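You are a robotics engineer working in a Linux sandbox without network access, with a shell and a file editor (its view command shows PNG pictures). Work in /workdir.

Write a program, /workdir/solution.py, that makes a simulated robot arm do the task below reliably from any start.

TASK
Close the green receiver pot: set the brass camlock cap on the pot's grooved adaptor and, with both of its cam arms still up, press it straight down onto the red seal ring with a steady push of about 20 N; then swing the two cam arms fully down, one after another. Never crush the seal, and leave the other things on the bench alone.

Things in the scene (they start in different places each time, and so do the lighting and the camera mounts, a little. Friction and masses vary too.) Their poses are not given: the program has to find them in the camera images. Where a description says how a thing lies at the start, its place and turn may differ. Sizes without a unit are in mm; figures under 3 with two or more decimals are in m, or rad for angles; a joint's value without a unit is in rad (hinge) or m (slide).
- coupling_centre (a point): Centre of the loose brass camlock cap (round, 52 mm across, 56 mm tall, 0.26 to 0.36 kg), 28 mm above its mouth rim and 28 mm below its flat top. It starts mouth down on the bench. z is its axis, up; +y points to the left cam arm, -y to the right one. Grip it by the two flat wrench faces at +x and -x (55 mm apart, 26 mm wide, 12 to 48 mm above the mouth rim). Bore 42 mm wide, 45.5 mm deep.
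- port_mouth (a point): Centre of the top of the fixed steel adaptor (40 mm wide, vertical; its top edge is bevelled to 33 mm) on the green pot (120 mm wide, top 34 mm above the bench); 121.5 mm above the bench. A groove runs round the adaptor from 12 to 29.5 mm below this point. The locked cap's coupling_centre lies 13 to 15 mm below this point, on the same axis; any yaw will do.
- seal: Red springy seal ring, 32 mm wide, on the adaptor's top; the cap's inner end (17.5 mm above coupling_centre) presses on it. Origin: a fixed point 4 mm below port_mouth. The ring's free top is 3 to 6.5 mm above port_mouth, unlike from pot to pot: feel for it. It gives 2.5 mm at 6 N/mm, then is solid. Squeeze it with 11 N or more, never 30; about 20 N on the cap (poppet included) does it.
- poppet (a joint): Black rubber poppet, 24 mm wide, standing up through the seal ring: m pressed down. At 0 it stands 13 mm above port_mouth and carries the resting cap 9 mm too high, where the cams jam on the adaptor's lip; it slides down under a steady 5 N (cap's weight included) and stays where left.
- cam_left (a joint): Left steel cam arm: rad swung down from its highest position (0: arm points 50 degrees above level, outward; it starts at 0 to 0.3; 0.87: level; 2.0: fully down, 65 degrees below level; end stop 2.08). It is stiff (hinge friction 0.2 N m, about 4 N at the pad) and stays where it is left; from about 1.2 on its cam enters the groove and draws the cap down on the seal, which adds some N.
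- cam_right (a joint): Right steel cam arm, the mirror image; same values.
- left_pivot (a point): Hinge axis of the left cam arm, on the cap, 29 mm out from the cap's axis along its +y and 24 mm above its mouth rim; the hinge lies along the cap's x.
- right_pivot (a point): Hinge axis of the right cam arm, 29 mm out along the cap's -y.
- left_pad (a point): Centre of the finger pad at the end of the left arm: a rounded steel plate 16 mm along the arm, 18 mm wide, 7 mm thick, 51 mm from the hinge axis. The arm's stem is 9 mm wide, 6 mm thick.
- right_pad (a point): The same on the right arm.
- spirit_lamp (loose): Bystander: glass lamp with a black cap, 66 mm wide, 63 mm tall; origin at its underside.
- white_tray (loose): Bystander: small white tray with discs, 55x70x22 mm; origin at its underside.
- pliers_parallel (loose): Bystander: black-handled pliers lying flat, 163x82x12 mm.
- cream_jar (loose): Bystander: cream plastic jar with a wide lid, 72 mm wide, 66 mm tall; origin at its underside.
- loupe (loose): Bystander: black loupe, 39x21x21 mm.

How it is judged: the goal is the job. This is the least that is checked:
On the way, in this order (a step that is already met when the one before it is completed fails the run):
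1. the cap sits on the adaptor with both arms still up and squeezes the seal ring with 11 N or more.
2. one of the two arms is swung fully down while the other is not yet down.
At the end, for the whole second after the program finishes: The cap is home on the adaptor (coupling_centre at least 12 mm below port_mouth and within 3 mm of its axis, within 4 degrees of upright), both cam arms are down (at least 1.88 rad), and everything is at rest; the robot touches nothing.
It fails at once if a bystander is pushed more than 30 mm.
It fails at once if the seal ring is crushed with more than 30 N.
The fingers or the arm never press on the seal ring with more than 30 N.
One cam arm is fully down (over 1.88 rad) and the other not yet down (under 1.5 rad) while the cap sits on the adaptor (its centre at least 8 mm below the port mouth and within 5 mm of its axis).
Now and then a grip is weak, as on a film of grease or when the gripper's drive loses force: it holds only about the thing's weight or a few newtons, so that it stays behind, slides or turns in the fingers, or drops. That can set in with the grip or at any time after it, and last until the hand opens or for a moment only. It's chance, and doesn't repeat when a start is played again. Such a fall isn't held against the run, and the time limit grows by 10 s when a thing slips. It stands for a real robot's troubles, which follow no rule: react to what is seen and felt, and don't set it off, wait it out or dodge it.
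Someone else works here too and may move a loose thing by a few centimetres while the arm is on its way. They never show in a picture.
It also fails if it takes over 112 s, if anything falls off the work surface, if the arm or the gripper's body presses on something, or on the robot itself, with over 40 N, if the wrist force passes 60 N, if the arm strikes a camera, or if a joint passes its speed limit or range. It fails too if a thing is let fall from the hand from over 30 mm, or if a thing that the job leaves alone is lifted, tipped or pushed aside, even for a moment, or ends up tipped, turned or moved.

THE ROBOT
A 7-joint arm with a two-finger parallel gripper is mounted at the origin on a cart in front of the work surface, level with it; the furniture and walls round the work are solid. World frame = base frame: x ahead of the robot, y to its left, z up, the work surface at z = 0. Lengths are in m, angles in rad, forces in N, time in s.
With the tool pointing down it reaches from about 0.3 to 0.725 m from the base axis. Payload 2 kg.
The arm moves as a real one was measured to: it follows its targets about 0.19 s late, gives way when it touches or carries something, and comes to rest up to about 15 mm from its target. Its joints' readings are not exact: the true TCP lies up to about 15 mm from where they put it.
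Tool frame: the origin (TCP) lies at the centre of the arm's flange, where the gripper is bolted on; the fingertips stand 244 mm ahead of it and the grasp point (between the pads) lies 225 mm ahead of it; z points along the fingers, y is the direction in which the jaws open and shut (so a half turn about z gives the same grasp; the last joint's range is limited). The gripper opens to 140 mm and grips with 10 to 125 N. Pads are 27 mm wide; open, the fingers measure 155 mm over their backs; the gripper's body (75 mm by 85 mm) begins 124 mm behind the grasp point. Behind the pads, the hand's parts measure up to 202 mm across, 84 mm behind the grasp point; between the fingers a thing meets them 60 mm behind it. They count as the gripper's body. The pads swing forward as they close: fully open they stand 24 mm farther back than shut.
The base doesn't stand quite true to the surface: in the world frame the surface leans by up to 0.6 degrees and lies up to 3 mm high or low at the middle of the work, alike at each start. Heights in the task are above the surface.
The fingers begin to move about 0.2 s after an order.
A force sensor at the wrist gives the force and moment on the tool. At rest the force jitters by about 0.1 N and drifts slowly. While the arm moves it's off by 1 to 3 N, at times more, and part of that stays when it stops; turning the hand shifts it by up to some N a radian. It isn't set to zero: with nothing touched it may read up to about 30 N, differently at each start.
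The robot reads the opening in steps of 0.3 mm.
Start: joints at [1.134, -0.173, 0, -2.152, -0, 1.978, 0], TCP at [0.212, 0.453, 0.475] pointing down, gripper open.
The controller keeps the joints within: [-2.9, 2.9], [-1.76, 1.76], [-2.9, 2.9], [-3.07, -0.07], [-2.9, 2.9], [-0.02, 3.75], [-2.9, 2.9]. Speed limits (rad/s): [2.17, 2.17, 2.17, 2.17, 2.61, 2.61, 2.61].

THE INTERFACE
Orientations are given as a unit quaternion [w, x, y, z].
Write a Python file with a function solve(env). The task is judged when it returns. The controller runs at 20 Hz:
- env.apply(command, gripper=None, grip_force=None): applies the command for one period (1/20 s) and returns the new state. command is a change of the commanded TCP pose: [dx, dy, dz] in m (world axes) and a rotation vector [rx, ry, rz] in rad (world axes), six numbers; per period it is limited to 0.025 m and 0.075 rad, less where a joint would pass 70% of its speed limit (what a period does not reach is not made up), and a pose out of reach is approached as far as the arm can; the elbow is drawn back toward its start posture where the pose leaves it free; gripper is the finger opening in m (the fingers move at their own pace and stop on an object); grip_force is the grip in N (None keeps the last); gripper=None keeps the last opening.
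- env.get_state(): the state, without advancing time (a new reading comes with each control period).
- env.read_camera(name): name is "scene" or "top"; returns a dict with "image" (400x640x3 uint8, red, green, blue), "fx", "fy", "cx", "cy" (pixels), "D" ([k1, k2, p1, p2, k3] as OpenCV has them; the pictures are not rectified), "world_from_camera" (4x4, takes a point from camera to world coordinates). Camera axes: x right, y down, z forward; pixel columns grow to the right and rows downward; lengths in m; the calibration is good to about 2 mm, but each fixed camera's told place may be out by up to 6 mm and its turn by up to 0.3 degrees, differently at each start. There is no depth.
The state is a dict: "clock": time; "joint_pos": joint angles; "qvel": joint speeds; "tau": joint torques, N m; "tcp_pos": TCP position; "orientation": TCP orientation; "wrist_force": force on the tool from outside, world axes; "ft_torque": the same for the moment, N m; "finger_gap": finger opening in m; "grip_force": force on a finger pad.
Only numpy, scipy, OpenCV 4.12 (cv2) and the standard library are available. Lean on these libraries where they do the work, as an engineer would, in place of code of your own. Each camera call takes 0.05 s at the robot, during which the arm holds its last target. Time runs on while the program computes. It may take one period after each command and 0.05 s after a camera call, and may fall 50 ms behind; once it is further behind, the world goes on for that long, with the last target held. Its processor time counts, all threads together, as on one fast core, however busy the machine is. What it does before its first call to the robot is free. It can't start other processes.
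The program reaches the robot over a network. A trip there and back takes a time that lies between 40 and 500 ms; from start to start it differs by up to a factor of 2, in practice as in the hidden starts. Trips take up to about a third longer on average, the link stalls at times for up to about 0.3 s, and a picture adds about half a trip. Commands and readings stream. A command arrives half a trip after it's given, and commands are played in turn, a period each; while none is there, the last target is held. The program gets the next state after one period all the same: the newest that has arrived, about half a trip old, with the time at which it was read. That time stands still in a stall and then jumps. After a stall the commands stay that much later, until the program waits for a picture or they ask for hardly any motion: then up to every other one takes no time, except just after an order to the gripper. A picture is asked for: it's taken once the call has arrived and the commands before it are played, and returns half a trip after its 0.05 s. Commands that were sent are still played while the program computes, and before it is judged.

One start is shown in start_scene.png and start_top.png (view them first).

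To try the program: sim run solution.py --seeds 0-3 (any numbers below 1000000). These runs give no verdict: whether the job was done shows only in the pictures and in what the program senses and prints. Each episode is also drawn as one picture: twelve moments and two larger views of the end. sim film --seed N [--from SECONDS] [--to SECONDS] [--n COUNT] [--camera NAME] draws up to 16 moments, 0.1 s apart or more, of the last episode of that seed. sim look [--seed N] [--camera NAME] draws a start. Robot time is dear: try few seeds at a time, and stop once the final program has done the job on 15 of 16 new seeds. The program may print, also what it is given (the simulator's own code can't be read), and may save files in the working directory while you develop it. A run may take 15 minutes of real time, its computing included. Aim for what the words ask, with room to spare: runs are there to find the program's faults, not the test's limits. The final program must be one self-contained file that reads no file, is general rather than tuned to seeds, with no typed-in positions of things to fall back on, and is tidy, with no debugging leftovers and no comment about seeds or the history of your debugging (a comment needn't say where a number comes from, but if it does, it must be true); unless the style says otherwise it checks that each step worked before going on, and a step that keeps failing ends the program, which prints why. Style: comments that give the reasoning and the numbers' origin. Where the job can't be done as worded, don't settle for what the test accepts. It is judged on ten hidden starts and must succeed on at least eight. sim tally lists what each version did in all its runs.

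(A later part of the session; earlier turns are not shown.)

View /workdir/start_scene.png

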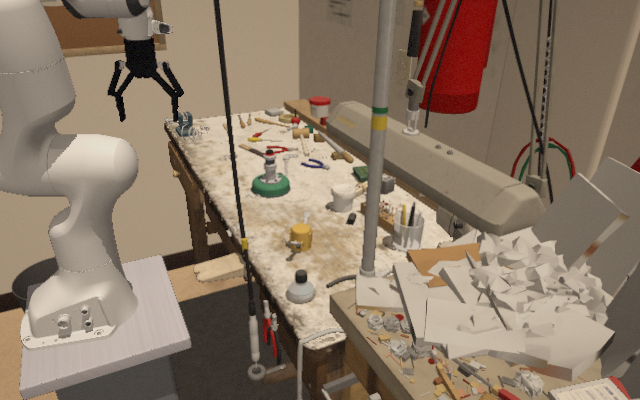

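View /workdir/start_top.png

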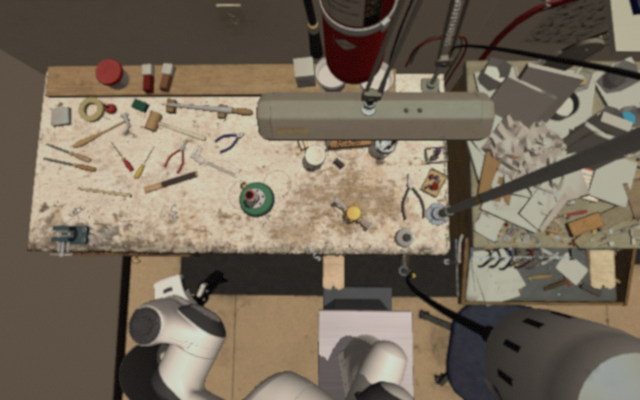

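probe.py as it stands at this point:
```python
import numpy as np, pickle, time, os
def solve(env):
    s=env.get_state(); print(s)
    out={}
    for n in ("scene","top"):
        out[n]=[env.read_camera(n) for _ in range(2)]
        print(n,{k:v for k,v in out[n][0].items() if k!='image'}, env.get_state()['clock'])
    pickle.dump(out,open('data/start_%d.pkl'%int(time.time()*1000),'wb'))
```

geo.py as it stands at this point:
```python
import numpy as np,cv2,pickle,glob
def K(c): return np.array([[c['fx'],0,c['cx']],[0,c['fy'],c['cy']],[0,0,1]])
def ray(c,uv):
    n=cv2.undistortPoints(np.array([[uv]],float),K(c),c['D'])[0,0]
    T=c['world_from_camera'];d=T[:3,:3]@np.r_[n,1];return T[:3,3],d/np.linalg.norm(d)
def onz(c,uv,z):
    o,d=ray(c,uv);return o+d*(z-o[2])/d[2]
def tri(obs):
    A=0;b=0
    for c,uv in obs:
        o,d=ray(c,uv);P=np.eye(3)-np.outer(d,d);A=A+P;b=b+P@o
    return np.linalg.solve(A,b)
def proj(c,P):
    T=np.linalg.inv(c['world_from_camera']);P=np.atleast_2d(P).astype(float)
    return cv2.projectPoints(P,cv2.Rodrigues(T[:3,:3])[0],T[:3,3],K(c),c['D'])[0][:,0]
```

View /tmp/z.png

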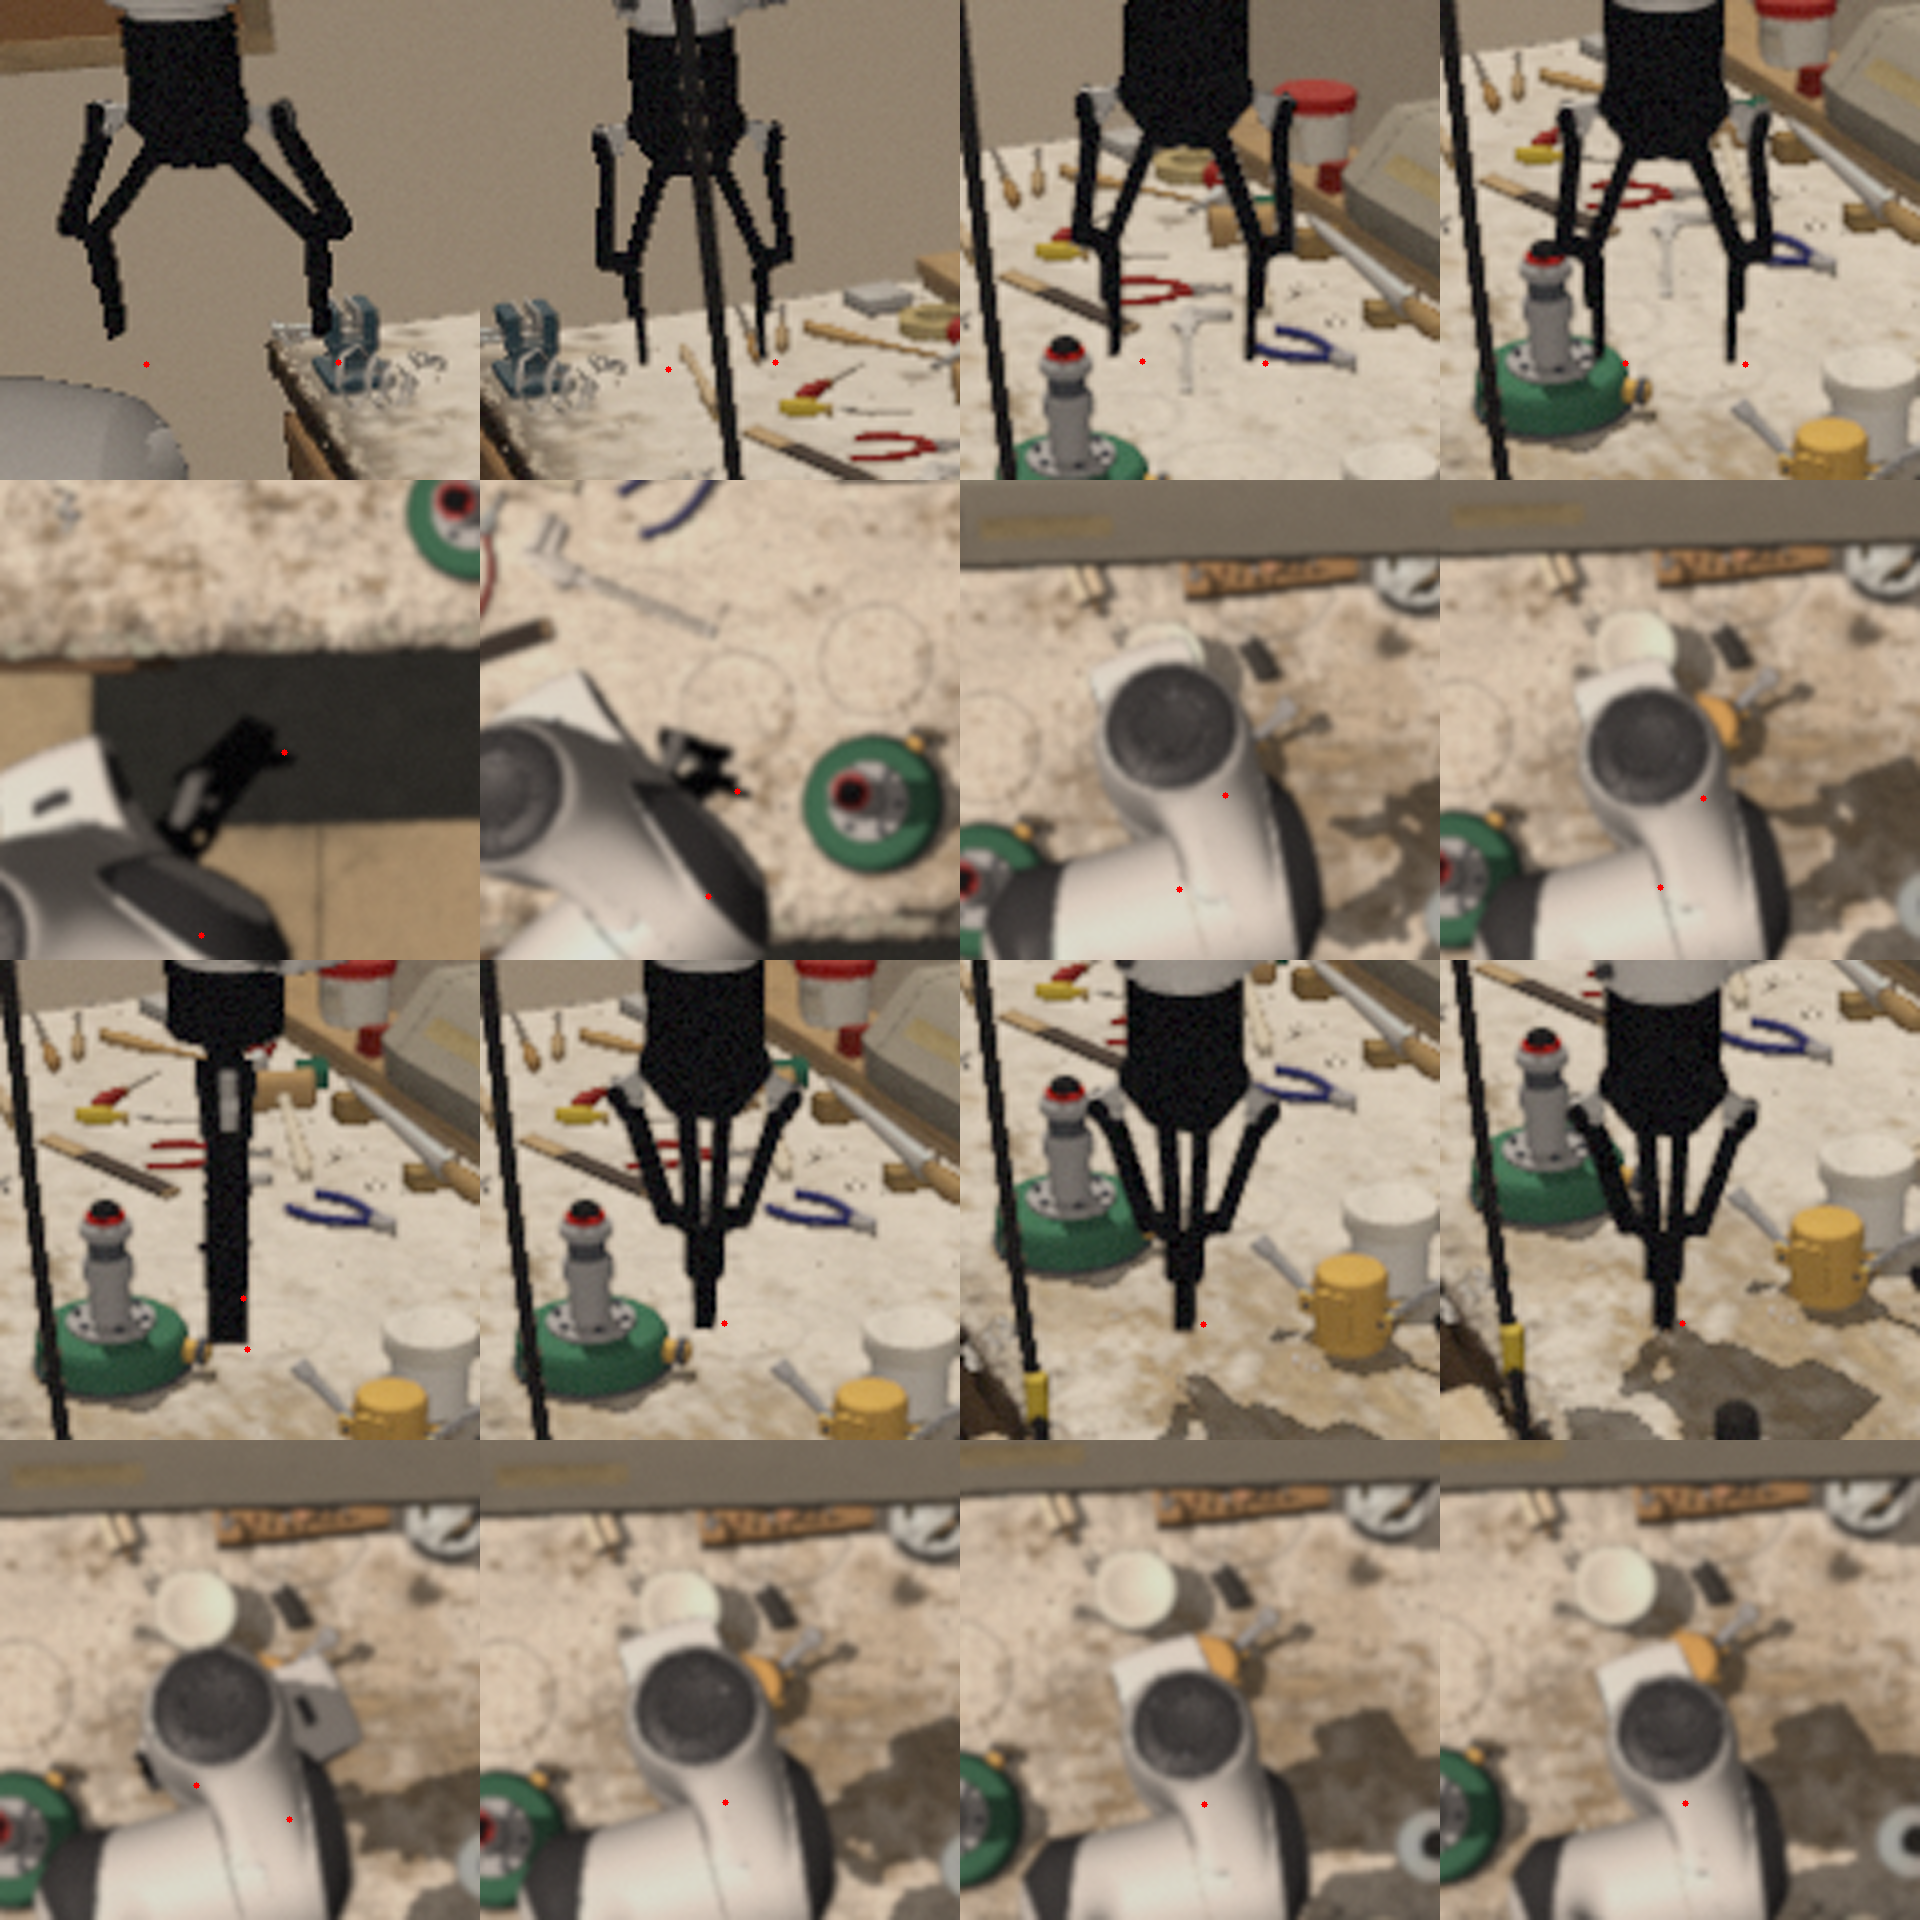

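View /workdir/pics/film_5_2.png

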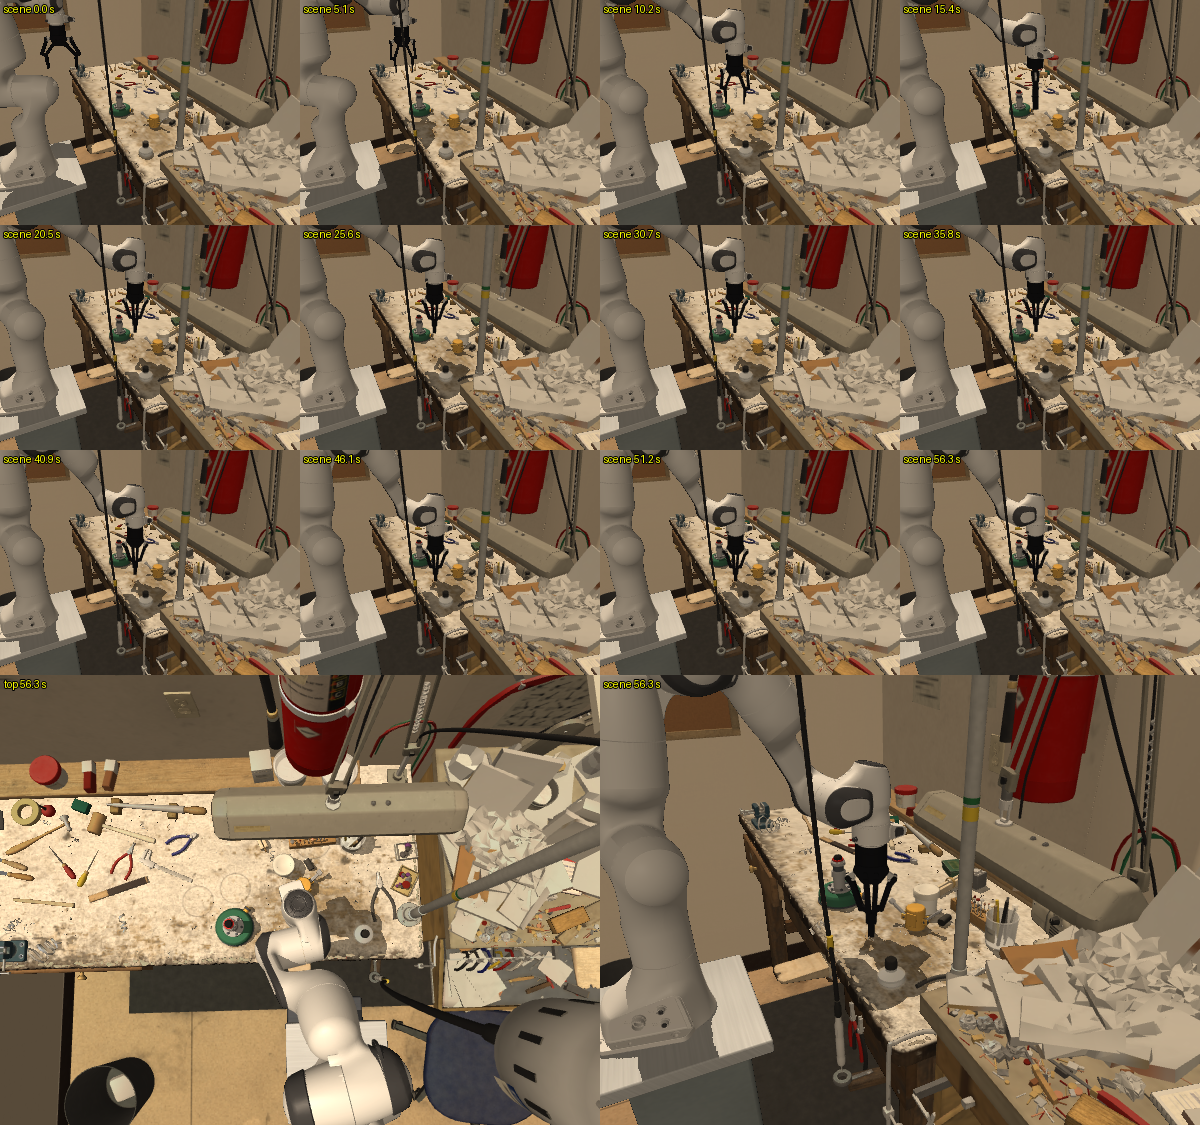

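```bash
cd /workdir; cat > probe.py <<'E'
import pickle, time
def solve(env):
    out={n:[env.read_camera(n)] for n in ("scene","top")}
    print('%.2f'%env.get_state()['clock'])
    pickle.dump(out,open('data/start_%d.pkl'%int(time.time()*1e6),'wb'))
E
sim run probe.py --seeds 20-39 | grep -v -e peaks -e printed | paste - - 
cat > an3.py <<'E'
from geo import *
T=[];S=[]
for f in sorted(glob.glob('data/start*')):
    d=pickle.load(open(f,'rb'));t=d['top'][0];s=d['scene'][0]
    im=t['image'].astype(float);y=cv2.GaussianBlur((im[...,0]+im[...,1])/2-1.5*im[...,2],(0,0),3)
    y[:150]=-99;y[260:]=-99;y[:,:270]=-99;y[:,400:]=-99
    v,u=np.unravel_index(y.argmax(),y.shape);P=onz(t,(u,v),.056);print(P.round(3))
    for c,L,r,z in((t,T,30,.056),(s,S,40,.035)):
        u,v=proj(c,[P[0],P[1],z])[0].astype(int)
        L.append(cv2.resize(c['image'][v-r:v+r,u-r:u+r,::-1],(320,320),interpolation=cv2.INTER_CUBIC))
g=lambda L:np.vstack([np.hstack(L[i:i+6]) for i in range(0,24,6)])
cv2.imwrite('/tmp/z.png',g(S));cv2.imwrite('/tmp/z2.png',g(T))
E
python3 an3.py
```

View /tmp/z.png

View /tmp/z2.png

```text
seed 20: ran (2.0 s)	    0.60
seed 21: ran (2.07 s)	    0.67
seed 22: ran (1.91 s)	    0.53
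seed 23: ran (1.94 s)	    0.55
seed 24: ran (2.09 s)	    0.68
seed 25: ran (1.86 s)	    0.47
seed 26: ran (1.95 s)	    0.56
seed 27: ran (2.05 s)	    0.64
seed 28: ran (2.19 s)	    0.77
seed 29: ran (2.23 s)	    0.79
seed 30: ran (2.08 s)	    0.68
seed 31: ran (1.99 s)	    0.59
seed 32: ran (2.11 s)	    0.69
seed 33: ran (1.98 s)	    0.58
seed 34: ran (2.23 s)	    0.79
seed 35: ran (1.92 s)	    0.54
seed 36: ran (2.13 s)	    0.71
seed 37: ran (2.21 s)	    0.78
seed 38: ran (2.1 s)	    0.68
seed 39: ran (2.02 s)	    0.62
20 run	
[0.569 0.101 0.056]
[0.5   0.114 0.056]
[0.506 0.068 0.056]
[0.542 0.07  0.056]
[0.574 0.163 0.056]
[0.487 0.124 0.056]
[0.567 0.134 0.056]
[0.475 0.236 0.056]
[0.501 0.223 0.056]
[0.516 0.055 0.056]
[0.508 0.197 0.056]
[0.564 0.096 0.056]
[0.51  0.114 0.056]
[0.522 0.212 0.056]
[0.56  0.188 0.056]
[0.486 0.062 0.056]
[0.554 0.248 0.056]
[0.588 0.001 0.056]
[0.402 0.212 0.056]
[0.533 0.071 0.056]
[0.523 0.097 0.056]
[0.589 0.216 0.056]
[0.543 0.039 0.056]
[0.536 0.242 0.056]
```

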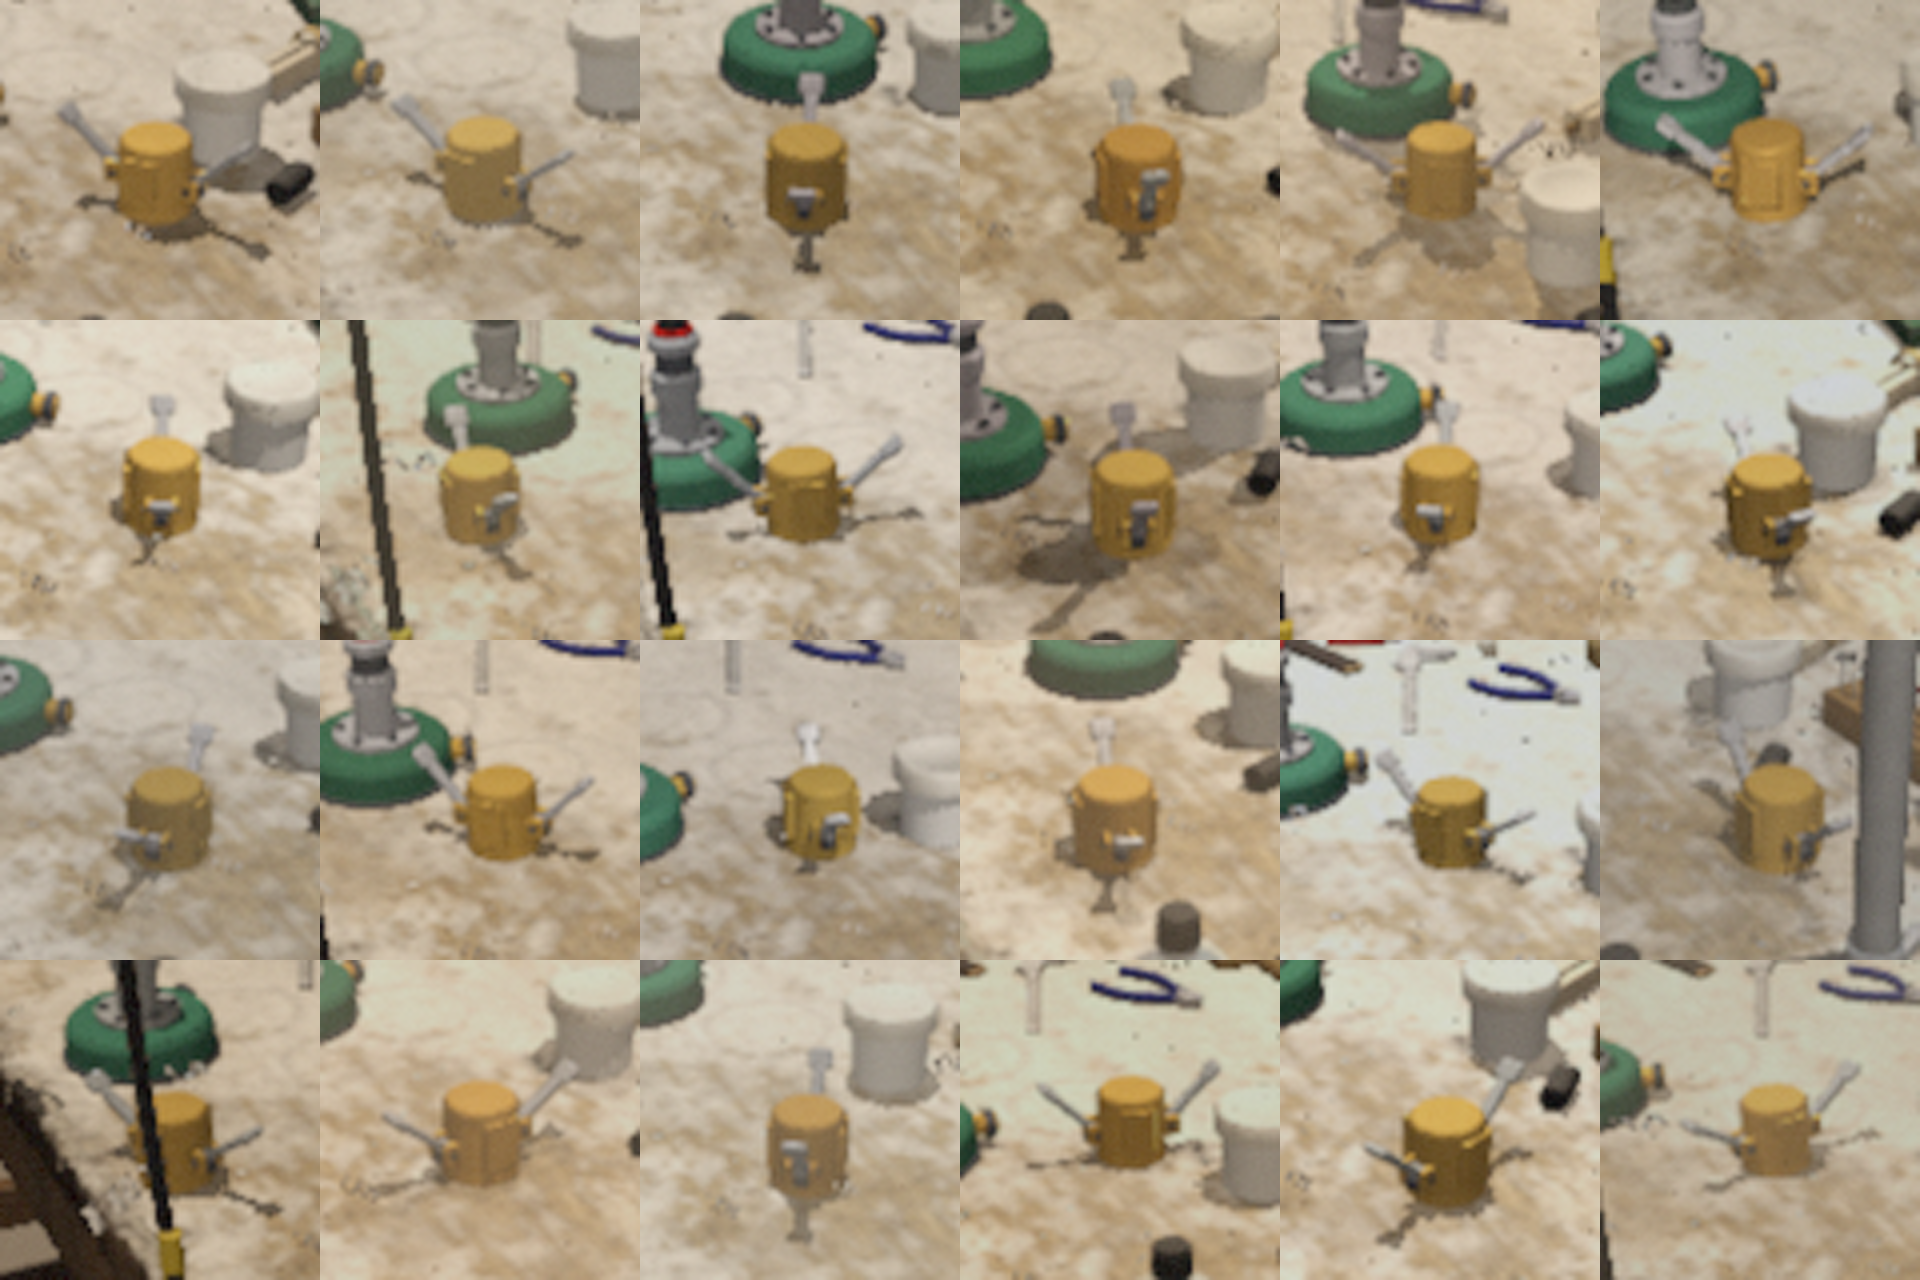

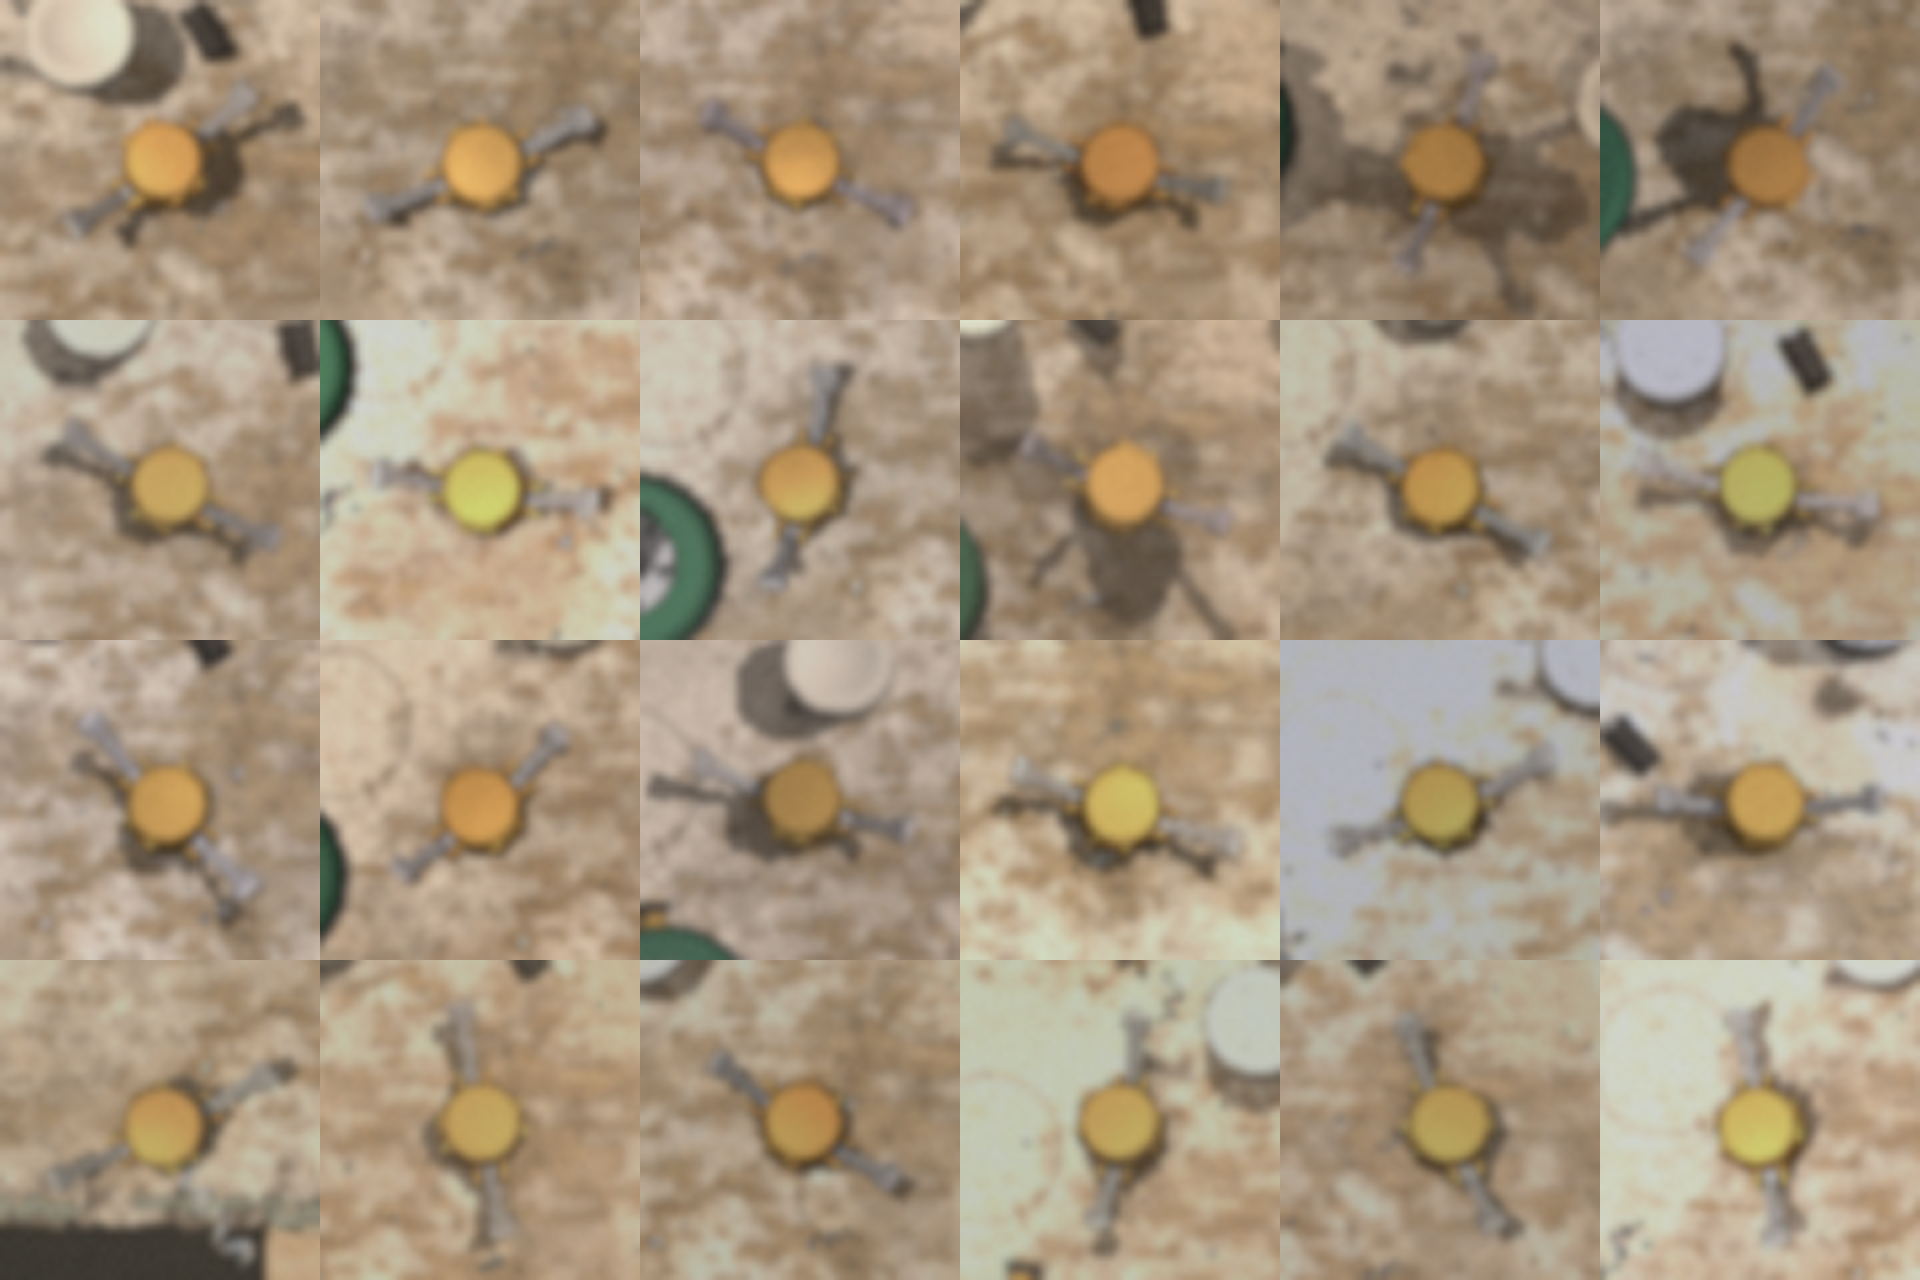

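```bash
cd /workdir; cat > an3.py <<'E'
from geo import *
S=[]
for f in sorted(glob.glob('data/start*')):
    d=pickle.load(open(f,'rb'));t=d['top'][0];s=d['scene'][0]
    im=t['image'].astype(float);y=cv2.GaussianBlur(im[...,1]-im[...,0],(0,0),10)
    y[:140]=-99;y[260:]=-99;y[:,:200]=-99;y[:,400:]=-99
    v,u=np.unravel_index(y.argmax(),y.shape);P=onz(t,(u,v),.03);print(P.round(3))
    u,v=proj(s,[P[0],P[1],.06])[0].astype(int)
    S.append(cv2.resize(s['image'][v-36:v+32,u-30:u+30,::-1],None,fx=5.3,fy=5.3,interpolation=cv2.INTER_NEAREST))
g=lambda L:np.vstack([np.hstack(L[i:i+6]) for i in range(0,24,6)])
cv2.imwrite('/tmp/z.png',g(S))
E
python3 an3.py | paste - - - -
```

View /tmp/z.png

```text
[0.447 0.304 0.03 ]	[0.438 0.329 0.03 ]	[0.571 0.239 0.03 ]	[0.509 0.3   0.03 ]
[0.582 0.307 0.03 ]	[0.475 0.248 0.03 ]	[0.49  0.319 0.03 ]	[0.542 0.356 0.03 ]
[0.436 0.321 0.03 ]	[0.434 0.185 0.03 ]	[0.501 0.351 0.03 ]	[0.527 0.359 0.03 ]
[0.457 0.338 0.03 ]	[0.469 0.343 0.03 ]	[0.401 0.261 0.03 ]	[0.572 0.315 0.03 ]
[0.469 0.387 0.03 ]	[0.492 0.287 0.03 ]	[0.425 0.394 0.03 ]	[0.544 0.33  0.03 ]
[0.511 0.385 0.03 ]	[0.681 0.416 0.03 ]	[0.537 0.32  0.03 ]	[0.434 0.386 0.03 ]
```

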